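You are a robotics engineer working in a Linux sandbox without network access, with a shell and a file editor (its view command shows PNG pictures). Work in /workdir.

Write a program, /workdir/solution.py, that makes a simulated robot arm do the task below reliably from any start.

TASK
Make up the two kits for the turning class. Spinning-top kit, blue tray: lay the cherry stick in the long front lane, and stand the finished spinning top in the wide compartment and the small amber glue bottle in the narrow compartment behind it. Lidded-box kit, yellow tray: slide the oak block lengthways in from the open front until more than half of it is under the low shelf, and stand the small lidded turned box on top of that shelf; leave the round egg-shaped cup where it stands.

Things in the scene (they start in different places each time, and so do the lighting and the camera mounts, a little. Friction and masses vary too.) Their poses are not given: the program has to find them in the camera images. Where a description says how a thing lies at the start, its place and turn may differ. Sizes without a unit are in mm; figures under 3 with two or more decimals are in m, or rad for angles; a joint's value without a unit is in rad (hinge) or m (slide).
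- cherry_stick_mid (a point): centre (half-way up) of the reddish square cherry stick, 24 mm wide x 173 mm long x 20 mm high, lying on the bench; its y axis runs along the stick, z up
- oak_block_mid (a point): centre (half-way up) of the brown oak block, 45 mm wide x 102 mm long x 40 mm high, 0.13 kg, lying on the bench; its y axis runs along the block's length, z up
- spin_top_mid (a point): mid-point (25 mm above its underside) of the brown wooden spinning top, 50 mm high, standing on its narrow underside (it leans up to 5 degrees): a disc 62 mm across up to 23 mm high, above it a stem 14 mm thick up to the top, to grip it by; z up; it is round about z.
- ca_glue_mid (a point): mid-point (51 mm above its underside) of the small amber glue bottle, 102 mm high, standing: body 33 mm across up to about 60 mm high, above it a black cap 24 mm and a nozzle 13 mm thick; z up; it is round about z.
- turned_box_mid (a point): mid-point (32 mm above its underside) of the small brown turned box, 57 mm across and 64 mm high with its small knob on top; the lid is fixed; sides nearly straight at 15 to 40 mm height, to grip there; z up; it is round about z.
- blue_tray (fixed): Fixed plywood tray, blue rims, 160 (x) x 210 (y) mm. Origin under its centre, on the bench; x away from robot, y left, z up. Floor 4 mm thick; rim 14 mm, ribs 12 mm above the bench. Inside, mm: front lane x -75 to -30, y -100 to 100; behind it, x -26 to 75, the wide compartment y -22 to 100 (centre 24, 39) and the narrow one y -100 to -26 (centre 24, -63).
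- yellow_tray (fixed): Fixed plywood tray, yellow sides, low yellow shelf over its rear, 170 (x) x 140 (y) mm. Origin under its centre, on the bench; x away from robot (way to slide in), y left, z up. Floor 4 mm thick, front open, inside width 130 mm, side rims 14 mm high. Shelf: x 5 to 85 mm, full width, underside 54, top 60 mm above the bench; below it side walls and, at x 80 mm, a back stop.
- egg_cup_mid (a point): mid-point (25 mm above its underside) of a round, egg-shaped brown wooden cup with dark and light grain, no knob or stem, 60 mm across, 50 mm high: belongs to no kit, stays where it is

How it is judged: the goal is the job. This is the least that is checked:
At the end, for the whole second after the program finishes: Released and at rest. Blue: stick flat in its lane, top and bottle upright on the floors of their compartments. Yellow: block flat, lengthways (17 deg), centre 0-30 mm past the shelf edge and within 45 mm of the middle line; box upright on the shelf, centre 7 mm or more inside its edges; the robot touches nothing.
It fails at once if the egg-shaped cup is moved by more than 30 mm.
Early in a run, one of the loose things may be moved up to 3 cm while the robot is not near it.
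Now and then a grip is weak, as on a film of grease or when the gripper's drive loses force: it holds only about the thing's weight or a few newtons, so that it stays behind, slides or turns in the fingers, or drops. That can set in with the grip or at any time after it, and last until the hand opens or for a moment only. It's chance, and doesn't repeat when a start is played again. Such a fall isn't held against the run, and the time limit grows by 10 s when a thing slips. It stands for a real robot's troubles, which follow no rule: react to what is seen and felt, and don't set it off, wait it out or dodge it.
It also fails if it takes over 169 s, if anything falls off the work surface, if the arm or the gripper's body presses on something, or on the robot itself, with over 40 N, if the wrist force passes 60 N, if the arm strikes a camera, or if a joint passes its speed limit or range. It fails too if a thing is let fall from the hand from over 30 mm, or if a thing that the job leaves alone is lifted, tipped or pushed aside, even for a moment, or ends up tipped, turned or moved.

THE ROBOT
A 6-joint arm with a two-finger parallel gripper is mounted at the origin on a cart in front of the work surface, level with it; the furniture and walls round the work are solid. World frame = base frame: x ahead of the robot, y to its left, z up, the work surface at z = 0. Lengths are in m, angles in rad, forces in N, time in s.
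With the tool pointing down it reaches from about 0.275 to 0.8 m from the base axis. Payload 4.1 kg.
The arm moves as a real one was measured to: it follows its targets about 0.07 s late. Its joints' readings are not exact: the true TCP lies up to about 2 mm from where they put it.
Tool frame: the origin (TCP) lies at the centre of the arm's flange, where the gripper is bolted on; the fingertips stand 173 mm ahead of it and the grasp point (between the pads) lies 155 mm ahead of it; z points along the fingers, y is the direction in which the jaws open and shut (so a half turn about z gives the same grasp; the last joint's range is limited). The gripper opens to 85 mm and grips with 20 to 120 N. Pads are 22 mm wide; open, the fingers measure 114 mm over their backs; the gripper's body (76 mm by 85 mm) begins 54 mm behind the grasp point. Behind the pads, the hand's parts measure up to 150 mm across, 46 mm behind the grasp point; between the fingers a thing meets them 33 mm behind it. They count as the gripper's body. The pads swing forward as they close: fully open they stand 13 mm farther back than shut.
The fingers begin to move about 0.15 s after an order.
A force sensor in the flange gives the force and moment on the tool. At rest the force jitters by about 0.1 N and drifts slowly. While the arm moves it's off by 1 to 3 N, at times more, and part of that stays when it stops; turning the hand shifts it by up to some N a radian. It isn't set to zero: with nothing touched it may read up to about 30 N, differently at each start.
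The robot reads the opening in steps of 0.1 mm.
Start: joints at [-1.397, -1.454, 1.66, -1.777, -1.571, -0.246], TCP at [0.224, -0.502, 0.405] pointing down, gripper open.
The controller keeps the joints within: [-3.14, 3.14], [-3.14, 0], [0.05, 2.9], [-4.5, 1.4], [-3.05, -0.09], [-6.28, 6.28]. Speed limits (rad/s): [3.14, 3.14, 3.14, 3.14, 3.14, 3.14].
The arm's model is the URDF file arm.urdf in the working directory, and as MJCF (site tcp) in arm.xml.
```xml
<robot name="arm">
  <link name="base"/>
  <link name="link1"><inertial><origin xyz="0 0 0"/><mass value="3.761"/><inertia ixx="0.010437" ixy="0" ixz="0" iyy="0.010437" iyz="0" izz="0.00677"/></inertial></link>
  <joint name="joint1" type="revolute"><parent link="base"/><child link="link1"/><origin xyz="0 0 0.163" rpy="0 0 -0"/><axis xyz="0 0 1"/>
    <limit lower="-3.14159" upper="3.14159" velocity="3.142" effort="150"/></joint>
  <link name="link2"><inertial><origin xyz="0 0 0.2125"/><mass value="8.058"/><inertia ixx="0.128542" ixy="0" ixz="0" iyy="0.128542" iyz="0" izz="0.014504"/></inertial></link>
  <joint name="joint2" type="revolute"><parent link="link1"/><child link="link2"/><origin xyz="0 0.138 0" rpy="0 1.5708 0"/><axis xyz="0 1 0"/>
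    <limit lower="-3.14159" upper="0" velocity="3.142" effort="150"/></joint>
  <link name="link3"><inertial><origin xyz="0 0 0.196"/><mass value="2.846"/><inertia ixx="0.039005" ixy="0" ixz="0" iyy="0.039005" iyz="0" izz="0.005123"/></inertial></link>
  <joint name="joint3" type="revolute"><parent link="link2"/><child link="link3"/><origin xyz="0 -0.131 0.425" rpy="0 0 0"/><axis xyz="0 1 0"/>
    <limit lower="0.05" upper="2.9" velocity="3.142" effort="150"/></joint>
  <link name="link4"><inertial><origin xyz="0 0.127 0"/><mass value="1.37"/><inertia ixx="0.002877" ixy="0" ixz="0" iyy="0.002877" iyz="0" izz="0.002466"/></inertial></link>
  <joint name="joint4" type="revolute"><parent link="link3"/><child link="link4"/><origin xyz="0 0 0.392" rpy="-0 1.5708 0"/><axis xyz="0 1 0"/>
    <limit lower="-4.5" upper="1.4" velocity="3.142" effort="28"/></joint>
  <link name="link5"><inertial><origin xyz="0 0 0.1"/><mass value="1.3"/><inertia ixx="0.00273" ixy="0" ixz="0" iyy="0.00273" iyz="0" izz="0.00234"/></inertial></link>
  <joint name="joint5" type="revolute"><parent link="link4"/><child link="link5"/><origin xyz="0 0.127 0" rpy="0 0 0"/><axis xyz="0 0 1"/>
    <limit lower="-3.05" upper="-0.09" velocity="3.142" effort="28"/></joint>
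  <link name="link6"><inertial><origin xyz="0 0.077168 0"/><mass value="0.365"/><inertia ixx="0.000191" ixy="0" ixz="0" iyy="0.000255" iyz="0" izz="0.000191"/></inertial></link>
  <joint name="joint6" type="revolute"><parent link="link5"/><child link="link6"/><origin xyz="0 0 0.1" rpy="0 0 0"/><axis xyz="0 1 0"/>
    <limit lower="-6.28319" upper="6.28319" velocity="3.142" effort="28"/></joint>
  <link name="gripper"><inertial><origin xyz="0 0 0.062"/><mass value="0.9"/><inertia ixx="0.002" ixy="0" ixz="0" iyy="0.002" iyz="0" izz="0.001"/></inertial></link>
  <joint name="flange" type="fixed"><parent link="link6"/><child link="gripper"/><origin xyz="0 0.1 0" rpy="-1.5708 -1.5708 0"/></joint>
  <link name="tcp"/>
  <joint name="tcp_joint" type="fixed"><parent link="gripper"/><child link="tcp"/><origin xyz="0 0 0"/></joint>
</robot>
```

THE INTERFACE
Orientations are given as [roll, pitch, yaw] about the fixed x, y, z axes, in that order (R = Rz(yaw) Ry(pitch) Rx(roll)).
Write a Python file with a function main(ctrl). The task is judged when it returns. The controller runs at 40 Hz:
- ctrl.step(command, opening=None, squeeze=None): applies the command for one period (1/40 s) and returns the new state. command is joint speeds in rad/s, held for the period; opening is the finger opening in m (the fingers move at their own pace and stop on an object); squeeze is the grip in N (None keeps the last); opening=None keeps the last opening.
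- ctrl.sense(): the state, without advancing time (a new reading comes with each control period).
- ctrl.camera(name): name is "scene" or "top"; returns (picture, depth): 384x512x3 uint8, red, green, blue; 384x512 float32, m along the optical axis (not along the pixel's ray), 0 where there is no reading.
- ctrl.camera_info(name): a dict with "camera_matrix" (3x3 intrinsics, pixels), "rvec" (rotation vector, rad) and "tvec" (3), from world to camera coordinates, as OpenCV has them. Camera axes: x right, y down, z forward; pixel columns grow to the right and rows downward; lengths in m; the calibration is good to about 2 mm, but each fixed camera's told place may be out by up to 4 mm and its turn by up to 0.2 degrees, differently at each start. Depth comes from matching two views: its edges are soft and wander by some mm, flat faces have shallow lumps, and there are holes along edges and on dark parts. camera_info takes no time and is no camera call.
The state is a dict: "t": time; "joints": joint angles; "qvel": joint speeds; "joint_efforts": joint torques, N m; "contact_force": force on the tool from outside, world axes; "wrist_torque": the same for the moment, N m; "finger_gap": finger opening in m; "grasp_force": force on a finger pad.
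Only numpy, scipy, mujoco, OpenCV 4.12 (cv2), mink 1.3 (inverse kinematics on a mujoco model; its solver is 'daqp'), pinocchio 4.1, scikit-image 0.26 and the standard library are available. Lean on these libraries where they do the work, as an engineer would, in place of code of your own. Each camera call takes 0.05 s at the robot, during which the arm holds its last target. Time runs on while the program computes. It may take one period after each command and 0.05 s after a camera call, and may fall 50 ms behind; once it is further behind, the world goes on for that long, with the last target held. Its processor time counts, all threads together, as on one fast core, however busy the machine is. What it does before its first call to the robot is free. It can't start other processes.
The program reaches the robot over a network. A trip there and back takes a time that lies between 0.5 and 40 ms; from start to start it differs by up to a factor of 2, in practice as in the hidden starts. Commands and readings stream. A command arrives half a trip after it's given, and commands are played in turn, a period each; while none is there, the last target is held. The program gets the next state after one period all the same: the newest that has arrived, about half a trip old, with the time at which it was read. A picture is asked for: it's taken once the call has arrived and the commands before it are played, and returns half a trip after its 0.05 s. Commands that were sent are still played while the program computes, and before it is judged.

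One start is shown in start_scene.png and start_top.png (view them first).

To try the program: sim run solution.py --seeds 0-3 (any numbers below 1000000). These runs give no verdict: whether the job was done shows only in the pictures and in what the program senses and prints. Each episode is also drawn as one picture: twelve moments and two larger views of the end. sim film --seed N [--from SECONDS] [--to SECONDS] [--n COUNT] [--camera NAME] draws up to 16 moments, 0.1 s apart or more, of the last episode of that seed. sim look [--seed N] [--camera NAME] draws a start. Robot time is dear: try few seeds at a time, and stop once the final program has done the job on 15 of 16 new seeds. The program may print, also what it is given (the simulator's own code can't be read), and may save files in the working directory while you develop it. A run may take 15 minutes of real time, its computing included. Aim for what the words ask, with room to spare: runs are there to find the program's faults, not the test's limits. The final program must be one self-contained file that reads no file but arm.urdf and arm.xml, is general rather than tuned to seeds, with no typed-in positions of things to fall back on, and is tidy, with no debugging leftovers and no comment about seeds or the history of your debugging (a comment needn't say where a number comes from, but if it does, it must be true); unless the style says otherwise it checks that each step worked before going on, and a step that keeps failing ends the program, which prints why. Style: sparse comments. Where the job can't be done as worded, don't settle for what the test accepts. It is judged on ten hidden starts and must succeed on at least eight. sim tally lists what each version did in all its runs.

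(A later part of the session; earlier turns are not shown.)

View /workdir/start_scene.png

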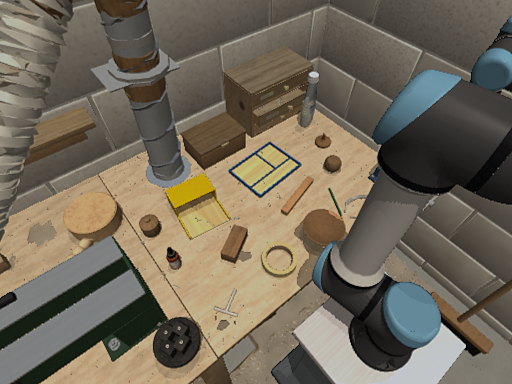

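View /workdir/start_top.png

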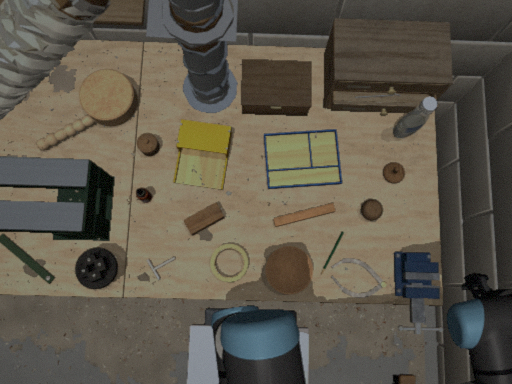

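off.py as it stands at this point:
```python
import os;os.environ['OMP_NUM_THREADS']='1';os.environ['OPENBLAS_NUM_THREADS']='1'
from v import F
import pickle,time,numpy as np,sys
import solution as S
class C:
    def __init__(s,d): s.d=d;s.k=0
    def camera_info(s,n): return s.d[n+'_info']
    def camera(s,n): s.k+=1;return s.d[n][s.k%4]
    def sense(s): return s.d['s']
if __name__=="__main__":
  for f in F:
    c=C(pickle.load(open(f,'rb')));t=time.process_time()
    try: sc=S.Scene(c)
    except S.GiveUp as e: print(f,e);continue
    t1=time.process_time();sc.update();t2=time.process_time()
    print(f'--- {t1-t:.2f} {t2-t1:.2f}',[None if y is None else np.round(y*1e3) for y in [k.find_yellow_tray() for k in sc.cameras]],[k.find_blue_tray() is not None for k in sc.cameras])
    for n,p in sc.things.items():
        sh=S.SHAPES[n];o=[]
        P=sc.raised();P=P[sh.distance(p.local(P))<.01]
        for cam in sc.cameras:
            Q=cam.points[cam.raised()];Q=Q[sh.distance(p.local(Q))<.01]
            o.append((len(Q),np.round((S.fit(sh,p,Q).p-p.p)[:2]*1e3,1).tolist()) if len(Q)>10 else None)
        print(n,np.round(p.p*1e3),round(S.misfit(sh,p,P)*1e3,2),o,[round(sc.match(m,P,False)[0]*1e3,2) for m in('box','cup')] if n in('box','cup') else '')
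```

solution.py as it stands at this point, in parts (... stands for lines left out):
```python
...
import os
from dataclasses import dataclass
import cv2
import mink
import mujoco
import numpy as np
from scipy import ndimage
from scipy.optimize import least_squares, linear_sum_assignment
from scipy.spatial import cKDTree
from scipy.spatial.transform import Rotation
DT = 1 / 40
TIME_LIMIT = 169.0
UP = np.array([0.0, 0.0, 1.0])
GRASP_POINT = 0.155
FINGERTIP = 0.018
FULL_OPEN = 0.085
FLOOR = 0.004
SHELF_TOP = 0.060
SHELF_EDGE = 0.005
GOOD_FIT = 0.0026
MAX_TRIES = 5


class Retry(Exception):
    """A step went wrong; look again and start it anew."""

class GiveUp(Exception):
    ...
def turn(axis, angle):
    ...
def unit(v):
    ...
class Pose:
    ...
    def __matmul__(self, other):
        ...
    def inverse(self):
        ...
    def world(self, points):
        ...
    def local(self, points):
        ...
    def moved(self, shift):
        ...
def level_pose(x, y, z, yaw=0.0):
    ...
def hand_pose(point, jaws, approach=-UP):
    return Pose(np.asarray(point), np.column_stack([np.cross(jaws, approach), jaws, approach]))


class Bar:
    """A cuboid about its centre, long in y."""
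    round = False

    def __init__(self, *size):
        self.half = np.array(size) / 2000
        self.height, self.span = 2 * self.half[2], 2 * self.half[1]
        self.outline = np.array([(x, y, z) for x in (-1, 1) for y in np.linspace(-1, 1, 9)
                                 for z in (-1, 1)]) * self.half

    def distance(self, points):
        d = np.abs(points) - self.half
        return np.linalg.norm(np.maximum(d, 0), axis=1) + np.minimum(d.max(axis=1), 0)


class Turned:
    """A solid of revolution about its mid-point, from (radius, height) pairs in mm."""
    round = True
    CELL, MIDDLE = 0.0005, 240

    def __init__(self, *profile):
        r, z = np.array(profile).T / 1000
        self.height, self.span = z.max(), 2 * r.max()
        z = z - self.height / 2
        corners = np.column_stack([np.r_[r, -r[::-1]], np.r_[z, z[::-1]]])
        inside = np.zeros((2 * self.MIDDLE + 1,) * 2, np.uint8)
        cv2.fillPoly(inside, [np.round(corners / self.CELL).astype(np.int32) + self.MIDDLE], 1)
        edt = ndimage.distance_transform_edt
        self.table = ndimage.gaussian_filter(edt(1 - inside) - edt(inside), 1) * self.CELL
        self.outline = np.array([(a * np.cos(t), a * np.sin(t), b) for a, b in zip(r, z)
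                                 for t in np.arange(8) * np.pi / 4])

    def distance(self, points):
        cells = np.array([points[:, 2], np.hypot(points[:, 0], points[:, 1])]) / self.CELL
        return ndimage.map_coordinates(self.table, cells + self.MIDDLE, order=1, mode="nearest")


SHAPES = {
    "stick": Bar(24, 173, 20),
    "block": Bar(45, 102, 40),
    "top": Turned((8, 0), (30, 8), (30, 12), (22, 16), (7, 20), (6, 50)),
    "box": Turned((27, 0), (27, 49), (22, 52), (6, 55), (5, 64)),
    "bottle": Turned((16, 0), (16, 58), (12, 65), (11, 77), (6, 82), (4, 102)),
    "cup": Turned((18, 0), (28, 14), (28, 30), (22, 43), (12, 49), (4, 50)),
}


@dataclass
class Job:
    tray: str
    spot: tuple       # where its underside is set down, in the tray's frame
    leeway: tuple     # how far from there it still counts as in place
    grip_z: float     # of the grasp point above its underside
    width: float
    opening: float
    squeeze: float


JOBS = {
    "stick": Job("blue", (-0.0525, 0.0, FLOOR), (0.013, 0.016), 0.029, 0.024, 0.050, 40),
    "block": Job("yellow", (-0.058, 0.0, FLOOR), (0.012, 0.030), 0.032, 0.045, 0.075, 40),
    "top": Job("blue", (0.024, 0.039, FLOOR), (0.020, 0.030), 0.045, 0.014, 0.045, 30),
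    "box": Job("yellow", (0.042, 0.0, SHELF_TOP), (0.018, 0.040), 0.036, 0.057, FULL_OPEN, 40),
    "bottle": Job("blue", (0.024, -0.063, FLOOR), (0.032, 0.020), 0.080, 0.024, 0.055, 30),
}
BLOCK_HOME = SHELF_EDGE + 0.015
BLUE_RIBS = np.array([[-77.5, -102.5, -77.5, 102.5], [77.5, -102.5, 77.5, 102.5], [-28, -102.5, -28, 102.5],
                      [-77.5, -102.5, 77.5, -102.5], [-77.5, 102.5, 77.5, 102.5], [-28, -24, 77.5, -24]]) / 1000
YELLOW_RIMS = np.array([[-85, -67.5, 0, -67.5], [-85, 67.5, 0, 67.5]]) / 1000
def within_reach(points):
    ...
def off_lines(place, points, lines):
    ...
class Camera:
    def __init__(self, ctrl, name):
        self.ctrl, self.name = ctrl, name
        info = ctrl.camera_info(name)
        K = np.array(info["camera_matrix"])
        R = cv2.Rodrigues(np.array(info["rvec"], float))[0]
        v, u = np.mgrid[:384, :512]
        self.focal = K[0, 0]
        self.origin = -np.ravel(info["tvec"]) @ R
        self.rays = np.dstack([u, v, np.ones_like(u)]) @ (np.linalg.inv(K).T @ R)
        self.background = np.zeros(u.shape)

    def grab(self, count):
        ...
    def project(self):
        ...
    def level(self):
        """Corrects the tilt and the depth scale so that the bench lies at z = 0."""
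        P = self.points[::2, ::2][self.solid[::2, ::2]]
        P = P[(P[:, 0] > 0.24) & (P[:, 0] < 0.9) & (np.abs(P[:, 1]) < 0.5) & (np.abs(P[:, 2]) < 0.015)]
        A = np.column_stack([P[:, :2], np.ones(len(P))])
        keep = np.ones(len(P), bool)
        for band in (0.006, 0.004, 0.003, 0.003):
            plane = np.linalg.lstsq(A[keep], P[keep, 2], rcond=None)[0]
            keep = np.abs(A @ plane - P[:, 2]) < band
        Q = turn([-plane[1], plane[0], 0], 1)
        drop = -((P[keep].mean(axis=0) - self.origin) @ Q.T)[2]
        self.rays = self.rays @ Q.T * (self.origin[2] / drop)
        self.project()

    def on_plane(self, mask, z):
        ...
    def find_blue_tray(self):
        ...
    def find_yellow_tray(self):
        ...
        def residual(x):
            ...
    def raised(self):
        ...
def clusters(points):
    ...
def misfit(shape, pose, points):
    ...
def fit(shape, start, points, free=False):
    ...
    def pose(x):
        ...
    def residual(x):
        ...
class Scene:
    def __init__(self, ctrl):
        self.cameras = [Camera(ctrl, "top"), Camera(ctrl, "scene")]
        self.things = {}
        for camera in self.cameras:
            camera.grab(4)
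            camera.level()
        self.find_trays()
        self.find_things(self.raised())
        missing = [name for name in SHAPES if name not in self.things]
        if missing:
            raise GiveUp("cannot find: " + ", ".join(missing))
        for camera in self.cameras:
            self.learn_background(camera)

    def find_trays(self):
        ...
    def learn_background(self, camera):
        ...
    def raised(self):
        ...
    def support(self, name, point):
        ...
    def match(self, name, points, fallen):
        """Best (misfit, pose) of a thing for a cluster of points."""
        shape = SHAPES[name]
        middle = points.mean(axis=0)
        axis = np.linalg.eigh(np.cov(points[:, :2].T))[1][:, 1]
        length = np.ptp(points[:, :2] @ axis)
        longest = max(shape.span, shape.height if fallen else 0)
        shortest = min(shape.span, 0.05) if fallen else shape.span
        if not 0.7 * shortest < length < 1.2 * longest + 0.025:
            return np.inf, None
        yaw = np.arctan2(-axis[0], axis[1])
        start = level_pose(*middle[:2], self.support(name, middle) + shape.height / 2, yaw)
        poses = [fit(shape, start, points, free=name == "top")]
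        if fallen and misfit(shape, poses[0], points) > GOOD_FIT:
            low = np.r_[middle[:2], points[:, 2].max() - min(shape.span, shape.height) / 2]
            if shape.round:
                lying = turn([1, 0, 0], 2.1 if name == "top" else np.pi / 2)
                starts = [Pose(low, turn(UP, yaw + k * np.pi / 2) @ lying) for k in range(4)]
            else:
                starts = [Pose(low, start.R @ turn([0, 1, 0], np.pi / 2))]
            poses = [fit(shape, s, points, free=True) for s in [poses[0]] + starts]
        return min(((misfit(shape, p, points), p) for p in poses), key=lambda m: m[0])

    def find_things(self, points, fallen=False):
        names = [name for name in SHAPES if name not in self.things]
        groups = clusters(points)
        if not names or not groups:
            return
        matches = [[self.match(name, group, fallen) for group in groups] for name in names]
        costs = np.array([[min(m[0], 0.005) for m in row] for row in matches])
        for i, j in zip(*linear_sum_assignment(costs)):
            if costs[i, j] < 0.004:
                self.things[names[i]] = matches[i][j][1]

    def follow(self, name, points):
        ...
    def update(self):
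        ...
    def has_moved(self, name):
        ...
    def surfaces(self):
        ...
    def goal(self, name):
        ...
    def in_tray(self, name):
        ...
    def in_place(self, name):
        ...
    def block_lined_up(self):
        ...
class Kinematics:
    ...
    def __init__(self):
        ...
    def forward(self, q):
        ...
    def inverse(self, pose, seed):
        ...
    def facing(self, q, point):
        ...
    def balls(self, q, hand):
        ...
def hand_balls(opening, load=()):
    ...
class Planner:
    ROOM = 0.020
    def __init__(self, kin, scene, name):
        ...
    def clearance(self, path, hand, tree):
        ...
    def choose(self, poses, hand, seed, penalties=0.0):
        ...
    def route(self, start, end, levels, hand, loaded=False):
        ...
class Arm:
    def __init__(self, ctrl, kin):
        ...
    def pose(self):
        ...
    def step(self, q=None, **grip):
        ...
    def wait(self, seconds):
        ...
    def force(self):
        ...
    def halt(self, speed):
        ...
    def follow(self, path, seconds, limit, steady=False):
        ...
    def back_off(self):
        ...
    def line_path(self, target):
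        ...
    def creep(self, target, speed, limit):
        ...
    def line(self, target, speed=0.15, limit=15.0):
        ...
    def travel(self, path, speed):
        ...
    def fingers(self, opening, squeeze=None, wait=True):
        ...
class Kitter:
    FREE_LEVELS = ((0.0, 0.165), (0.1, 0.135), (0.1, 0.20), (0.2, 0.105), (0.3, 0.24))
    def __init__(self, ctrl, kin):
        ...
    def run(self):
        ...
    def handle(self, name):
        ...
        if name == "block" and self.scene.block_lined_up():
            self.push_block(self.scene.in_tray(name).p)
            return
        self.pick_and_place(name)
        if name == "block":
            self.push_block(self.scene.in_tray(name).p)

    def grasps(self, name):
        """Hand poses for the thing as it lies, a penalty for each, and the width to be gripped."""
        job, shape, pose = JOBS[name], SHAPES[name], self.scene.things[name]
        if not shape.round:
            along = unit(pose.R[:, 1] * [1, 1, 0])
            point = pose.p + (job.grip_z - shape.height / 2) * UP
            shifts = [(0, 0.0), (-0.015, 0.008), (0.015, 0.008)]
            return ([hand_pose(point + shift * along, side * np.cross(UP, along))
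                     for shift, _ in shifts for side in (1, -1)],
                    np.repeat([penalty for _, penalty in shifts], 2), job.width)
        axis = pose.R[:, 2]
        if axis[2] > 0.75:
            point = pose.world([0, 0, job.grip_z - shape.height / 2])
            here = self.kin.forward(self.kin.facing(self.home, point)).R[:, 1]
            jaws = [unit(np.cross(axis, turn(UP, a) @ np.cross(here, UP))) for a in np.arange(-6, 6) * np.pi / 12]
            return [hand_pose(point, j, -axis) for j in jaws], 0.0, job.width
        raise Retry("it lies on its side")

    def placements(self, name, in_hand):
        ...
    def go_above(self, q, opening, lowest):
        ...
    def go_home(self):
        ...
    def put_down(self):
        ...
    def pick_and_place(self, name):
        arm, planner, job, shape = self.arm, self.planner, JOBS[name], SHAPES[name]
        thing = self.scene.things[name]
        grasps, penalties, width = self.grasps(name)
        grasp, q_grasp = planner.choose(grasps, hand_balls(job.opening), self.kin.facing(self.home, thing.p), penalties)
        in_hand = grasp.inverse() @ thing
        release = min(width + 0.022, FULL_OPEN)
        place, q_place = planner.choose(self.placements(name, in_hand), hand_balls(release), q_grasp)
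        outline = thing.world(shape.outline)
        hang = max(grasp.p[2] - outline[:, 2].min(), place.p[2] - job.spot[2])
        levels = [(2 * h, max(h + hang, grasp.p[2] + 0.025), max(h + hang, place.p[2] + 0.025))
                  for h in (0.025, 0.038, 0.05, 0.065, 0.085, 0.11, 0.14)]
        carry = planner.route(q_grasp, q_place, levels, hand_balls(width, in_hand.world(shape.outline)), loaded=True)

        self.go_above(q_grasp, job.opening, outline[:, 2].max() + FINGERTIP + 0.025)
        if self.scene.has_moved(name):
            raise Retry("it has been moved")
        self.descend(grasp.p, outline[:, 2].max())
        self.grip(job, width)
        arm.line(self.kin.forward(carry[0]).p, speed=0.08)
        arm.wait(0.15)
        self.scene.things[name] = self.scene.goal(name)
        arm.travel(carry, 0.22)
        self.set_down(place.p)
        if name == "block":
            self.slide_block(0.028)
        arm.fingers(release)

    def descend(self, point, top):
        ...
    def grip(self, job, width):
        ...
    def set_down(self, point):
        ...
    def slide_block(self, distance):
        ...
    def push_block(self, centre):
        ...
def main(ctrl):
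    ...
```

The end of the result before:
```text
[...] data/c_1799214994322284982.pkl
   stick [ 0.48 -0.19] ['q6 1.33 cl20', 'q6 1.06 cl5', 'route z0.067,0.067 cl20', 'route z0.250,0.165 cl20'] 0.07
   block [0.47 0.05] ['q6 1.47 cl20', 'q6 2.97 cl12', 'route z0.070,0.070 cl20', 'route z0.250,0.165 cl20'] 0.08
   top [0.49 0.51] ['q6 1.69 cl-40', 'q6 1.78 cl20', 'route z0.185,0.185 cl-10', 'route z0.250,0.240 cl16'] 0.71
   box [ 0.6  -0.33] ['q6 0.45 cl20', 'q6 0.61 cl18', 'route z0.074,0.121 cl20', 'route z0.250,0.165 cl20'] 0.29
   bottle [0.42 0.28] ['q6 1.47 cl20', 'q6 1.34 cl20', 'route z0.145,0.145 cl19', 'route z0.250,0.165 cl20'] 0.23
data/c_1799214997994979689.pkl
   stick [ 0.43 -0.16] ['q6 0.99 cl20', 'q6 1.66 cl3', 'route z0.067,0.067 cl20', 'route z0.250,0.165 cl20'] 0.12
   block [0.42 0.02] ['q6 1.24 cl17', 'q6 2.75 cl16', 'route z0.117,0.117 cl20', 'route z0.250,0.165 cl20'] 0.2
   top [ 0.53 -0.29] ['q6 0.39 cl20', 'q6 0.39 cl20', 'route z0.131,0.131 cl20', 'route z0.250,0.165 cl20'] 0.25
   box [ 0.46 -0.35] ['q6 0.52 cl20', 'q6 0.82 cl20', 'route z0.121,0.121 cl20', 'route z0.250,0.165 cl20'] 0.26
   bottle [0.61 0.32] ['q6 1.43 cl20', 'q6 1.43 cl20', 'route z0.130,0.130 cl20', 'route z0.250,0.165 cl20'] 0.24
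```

```bash
cd /workdir; python3 - <<'E'
s=open('solution.py').read()
def rep(a,b):
    global s
    assert s.count(a)==1,(s.count(a),a)
    s=s.replace(a,b)
rep("GOOD_FIT = 0.0026","GOOD_FIT = 0.003")
rep("0.029, 0.024, 0.050, 40","0.029, 0.024, 0.048, 40")
rep("0.032, 0.045, 0.075, 40","0.037, 0.045, 0.066, 40")
rep('''        self.rays = np.dstack([u, v, np.ones_like(u)]) @ (np.linalg.inv(K).T @ R)
''','''        self.to_ray = np.linalg.inv(K).T @ R
        self.pixels = np.dstack([u, v, np.ones_like(u)]).astype(float)
        self.rays = self.pixels @ self.to_ray
''')
rep('''        self.rays = self.rays @ Q.T * (self.origin[2] / drop)
        self.project()
''','''        self.to_ray = self.to_ray @ Q.T * (self.origin[2] / drop)
        self.rays = self.pixels @ self.to_ray
        self.project()

    def shows(self, shape, pose):
        """The share of a shape's silhouette in which its surface is in fact seen."""
        h = (pose.world(0.6 * shape.outline) - self.origin) @ np.linalg.inv(self.to_ray)
        u, v = np.clip(np.round(h[:, :2] / h[:, 2:]), 0, [511, 383]).astype(int).T
        return np.mean(np.abs(shape.distance(pose.local(self.points[v, u]))) < 0.008)
''')
a=s.index("        poses = [fit(shape, start, points, free");b=s.index("    def find_things")
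s=s[:a]+'''
        def rated(pose, penalty):
            return misfit(shape, pose, points) + 0.003 * (1 - self.cameras[0].shows(shape, pose)) + penalty, pose

        best = rated(fit(shape, start, points), 0.0)
        if not fallen or best[0] < GOOD_FIT:
            return best
        low = np.r_[middle[:2], points[:, 2].max() - min(shape.span, shape.height) / 2]
        if shape.round:
            lying = turn([1, 0, 0], 2.1 if name == "top" else np.pi / 2)
            starts = [Pose(low, turn(UP, yaw + k * np.pi / 2) @ lying) for k in range(4)]
        else:
            starts = [Pose(low, start.R @ turn([0, 1, 0], np.pi / 2))]
        others = [rated(fit(shape, s, points, free=True), 0.0007) for s in [best[1]] + starts]
        return min([best] + others, key=lambda m: m[0])

'''+s[b:]
rep("min(m[0], 0.005) for","min(m[0], 0.006) for")
rep("if costs[i, j] < 0.004:","if costs[i, j] < 0.005:")
rep('''        for camera in self.cameras:
            self.learn_background(camera)
''','''        for camera in self.cameras:
            self.learn_background(camera)
        self.things["top"] = self.follow("top", self.raised()) or self.things["top"]
''')
rep('''        thing = self.scene.things[name]
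        grasps, penalties, width = self.grasps(name)
''','''        thing = self.scene.things[name]
        if shape.round and thing.R[2, 2] > np.cos(0.2):
            x, y, _ = thing.world([0, 0, 0.010])
            thing = level_pose(x, y, self.scene.support(name, thing.p) + shape.height / 2)
        grasps, penalties, width = self.grasps(name, thing)
''')
rep('''    def grasps(self, name):''','''    def grasps(self, name, pose):''')
rep('''        job, shape, pose = JOBS[name], SHAPES[name], self.scene.things[name]
        if not shape.round:''','''        job, shape = JOBS[name], SHAPES[name]
        if not shape.round:''')
open('solution.py','w').write(s)
E
python3 off.py | grep -e top -e cannot; python3 mkdev.py; sim run dev.py --seeds 0-1
```

```text
top [ 585. -386.   25.] 1.53 [(372, [0.5, -0.7]), (130, [-1.6, 0.2])] 
top [ 436. -317.   24.] 1.38 [(332, [1.7, -0.4]), (164, [0.0, -0.1])] 
top [631. 271.  25.] 1.47 [(333, [1.3, -1.0]), (255, [-0.9, 0.9])] 
top [ 511. -293.   24.] 1.62 [(337, [0.6, -2.1]), (149, [-0.2, 1.9])] 
top [ 454. -339.   25.] 1.54 [(385, [0.8, 0.3]), (159, [-1.2, -0.7])] 
top [374. 321.  25.] 1.52 [(353, [2.3, 0.6]), (382, [-0.8, -0.9])] 
top [410. 301.  24.] 1.38 [(356, [0.2, -0.6]), (357, [-0.3, 0.2])] 
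top [396. 236.  24.] 1.34 [(384, [0.9, 0.8]), (348, [-0.6, -1.6])] 
top [628. 280.  25.] 1.24 [(311, [0.4, -0.3]), (241, [-0.5, -0.0])] 
top [ 554. -364.   25.] 1.55 [(331, [1.7, -1.3]), (127, [0.4, 1.9])] 
top [ 516. -310.   24.] 1.59 [(273, [0.7, -0.7]), (142, [-1.3, -0.2])] 
top [ 529. -288.   25.] 1.42 [(369, [-0.3, 0.3]), (139, [0.4, 0.3])] 
seed 0: stopped at 73.04 s: the program stopped with an error, or used up its computing time (73.04 s, 1.7 s of it while the program computed)
  peaks (forces smoothed over 0.04 s; joint_speed as a share of its limit): {'wrist_N': 17.89, 'joint_speed': 0.52}
  printed:
    Traceback (most recent call last):
      File "/workdir/dev.py", line 913, in main
        _pk.dump(dict(log=_w.log,fr=_w.fr,ev=_w.ev,info={n:ctrl.camera_info(n) for n in('top','scene')}),open(fn,'wb'))
        ~~~~~~~~^^^^^^^^^^^^^^^^^^^^^^^^^^^^^^^^^^^^^^^^^^^^^^^^^^^^^^^^^^^^^^^^^^^^^^^^^^^^^^^^^^^^^^^^^^^^^^^^^^^^^^^
    OSError: [Errno 27] File too large
    1.4 stick-[-82, -33, 6] t0 y-11 block[450, -180, 20] top[630, 271, 25] box[552, -353, 32] bottle[386, -323, 51] cup[451, 274, 25]
       grip gap 22.8 F 40   down dz 0.2 gap 22.8 F 39
    14.0 stick+[1, -1, 10] t0 y2 block[450, -180, 20] top[638, 285, 25] box[553, -353, 32] bottle[386, -323, 51] cup[451, 274, 25]
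       grip gap 44.4 F 4118.1 s, block: it slipped out of the fingers
    20.8 stick+[0, 0, 10] t0 y2 block[450, -180, 20] top[639, 283, 25] box[553, -353, 32] bottle[386, -323, 51] cup[451, 274, 25]
       grip gap 44.2 F 42   down dz 0.4 gap 44.2 F 42
    37.0 stick+[1, 4, 10] t0 y2 block+[77, -3, 20] t0 y0 top[641, 284, 25] box[552, -353, 32] bottle[386, -323, 51] cup[451, 274, 25]
       grip gap 10.8 F 29   down dz -0.3 gap 10.8 F 29
    49.6 stick+[0, -1, 10] t0 y1 block+[77, -3, 20] t0 y0 top+[-1, 0, 25] t3 box[552, -353, 32] bottle[385, -323, 51] cup[451, 274, 25]
       grip gap 54.9 F 42   down dz 0.4 gap 54.9 F 42
    61.2 stick+[0, -1, 10] t0 y1 block+[76, -3, 20] t0 y-0 top+[-1, 0, 25] t3 box+[-3, -2, 32] t0 bottle[386, -324, 51] cup[451, 274, 25]
       grip gap 23.5 F 26   down dz 0.2 gap 23.4 F 26
    73.0 stick+[0, -3, 10] t0 y1 block+[76, -3, 20] t0 y0 top+[0, 0, 25] t3 box+[-2, -2, 32] t0 bottle+[-2, -1, 51] t0 cup[451, 274, 25]
    Both kits are made up.
    data/r_860147661362.pkl
seed 1: ran (71.78 s, 1.77 s of it while the program computed)
  peaks (forces smoothed over 0.04 s; joint_speed as a share of its limit): {'wrist_N': 16.15, 'joint_speed': 0.52}
  printed:
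    1.2 stick[456, -181, 10] block-[-97, -19, 16] t0 y-76 top[584, -386, 25] box[398, -330, 32] bottle[576, 296, 51] cup[437, 287, 25]
       grip gap 22.8 F 40   down dz 0.2 gap 22.8 F 40
    12.6 stick+[-3, 1, 10] t0 y-1 block-[-97, -19, 16] t0 y-77 top[585, -387, 25] box[397, -331, 32] bottle[576, 295, 51] cup[438, 286, 25]
       grip gap 44.1 F 43   down dz 0.3 gap 44.6 F 21
    30.7 stick+[-3, -1, 10] t0 y-1 block+[75, 3, 20] t0 y2 top[584, -387, 25] box[397, -331, 32] bottle[577, 296, 51] cup[438, 287, 25]
       grip gap 11.0 F 29   down dz 0.2 gap 10.9 F 29
    42.5 stick+[-3, -1, 10] t0 y-1 block+[75, 2, 20] t0 y-0 top+[-1, 1, 24] t2 box[397, -331, 32] bottle[576, 295, 51] cup[437, 286, 25]
       grip gap 55.0 F 41   down dz 0.7 gap 55.0 F 42
    55.6 stick+[-3, 1, 10] t0 y-1 block+[75, 3, 20] t0 y0 top+[-2, -1, 24] t3 box+[0, 0, 32] t0 bottle[576, 295, 51] cup[437, 286, 25]
       grip gap 23.5 F 26   down dz 0.2 gap 23.4 F 26
    70.4 stick+[-3, -2, 10] t0 y-1 block+[75, 2, 20] t0 y-1 top+[-2, 1, 24] t1 box+[0, 1, 32] t0 bottle+[-2, 1, 51] t0 cup[437, 286, 25]
    Both kits are made up.
    data/r_851986131460.pkl
seed 0 drawn, picture: /workdir/pics/film_14_0.png
seed 1 drawn, picture: /workdir/pics/film_14_1.png
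2 run
```

View /workdir/pics/film_14_1.png

```bash
cd /workdir; cat > pl.py <<'E'
import sys,pickle,numpy as np,cv2,solution as S
d=pickle.load(open(sys.argv[1],'rb'));kin=S.Kinematics()
L=[x[0] for x in d['log']];t=np.array([s['t'] for s in L])
t0,t1=(float(sys.argv[2]),float(sys.argv[3])) if len(sys.argv)>2 else (0,t[-1])
f=np.array([s['contact_force'] for s in L]);f-=f[0]
ch=[(f,-15,20,'F'),(np.array([s['wrist_torque'] for s in L])-L[0]['wrist_torque'],-1,1,'M'),(np.array([[s['finger_gap']*1e3,s['grasp_force']] for s in L]),0,90,'gap,grip'),(np.array([[kin.forward(s['joints']).p[2]*1e3] for s in L]),0,260,'z')]
im=np.full((1200,2000,3),255,np.uint8)
X=((t-t0)/(t1-t0)*2000)
for i,(v,lo,hi,n) in enumerate(ch):
    for g in np.linspace(lo,hi,8)[:-1]:
        y=int(i*300+300-(g-lo)/(hi-lo)*300);cv2.line(im,(0,y),(2000,y),(220,220,220));cv2.putText(im,f'{g:.1f}',(0,y),0,.4,(0,0,0))
    for k in range(v.shape[1]):
        cv2.polylines(im,[np.c_[X,i*300+300-(v[:,k]-lo)/(hi-lo)*300].astype(np.int32)],False,[(0,0,255),(0,160,0),(255,0,0)][k])
for g in np.arange(np.ceil(t0),t1,max(1,round((t1-t0)/20))): cv2.putText(im,f'{g:.0f}',(int((g-t0)/(t1-t0)*2000),1190),0,.5,(0,0,0))
cv2.imwrite('m.png',im)
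E
python3 pl.py data/r_851986131460.pkl; ls -la data/r_*
```

View /workdir/m.png

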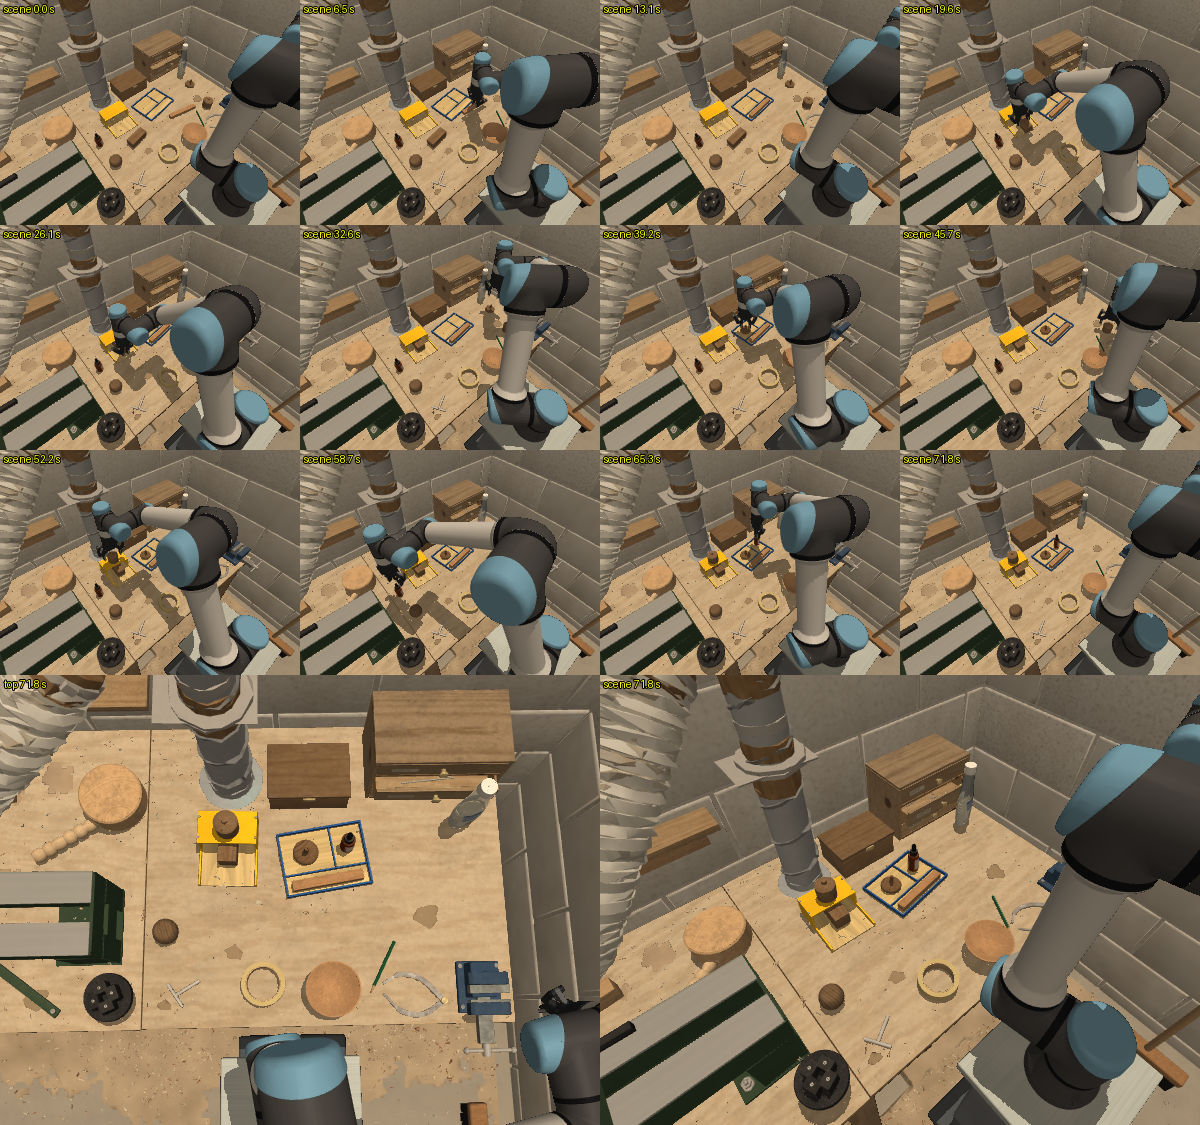

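```text
-rw-r--r-- 1 agent agent 67102750 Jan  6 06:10 data/r_851986131460.pkl
-rw-r--r-- 1 agent agent 67108864 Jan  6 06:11 data/r_860147661362.pkl
```

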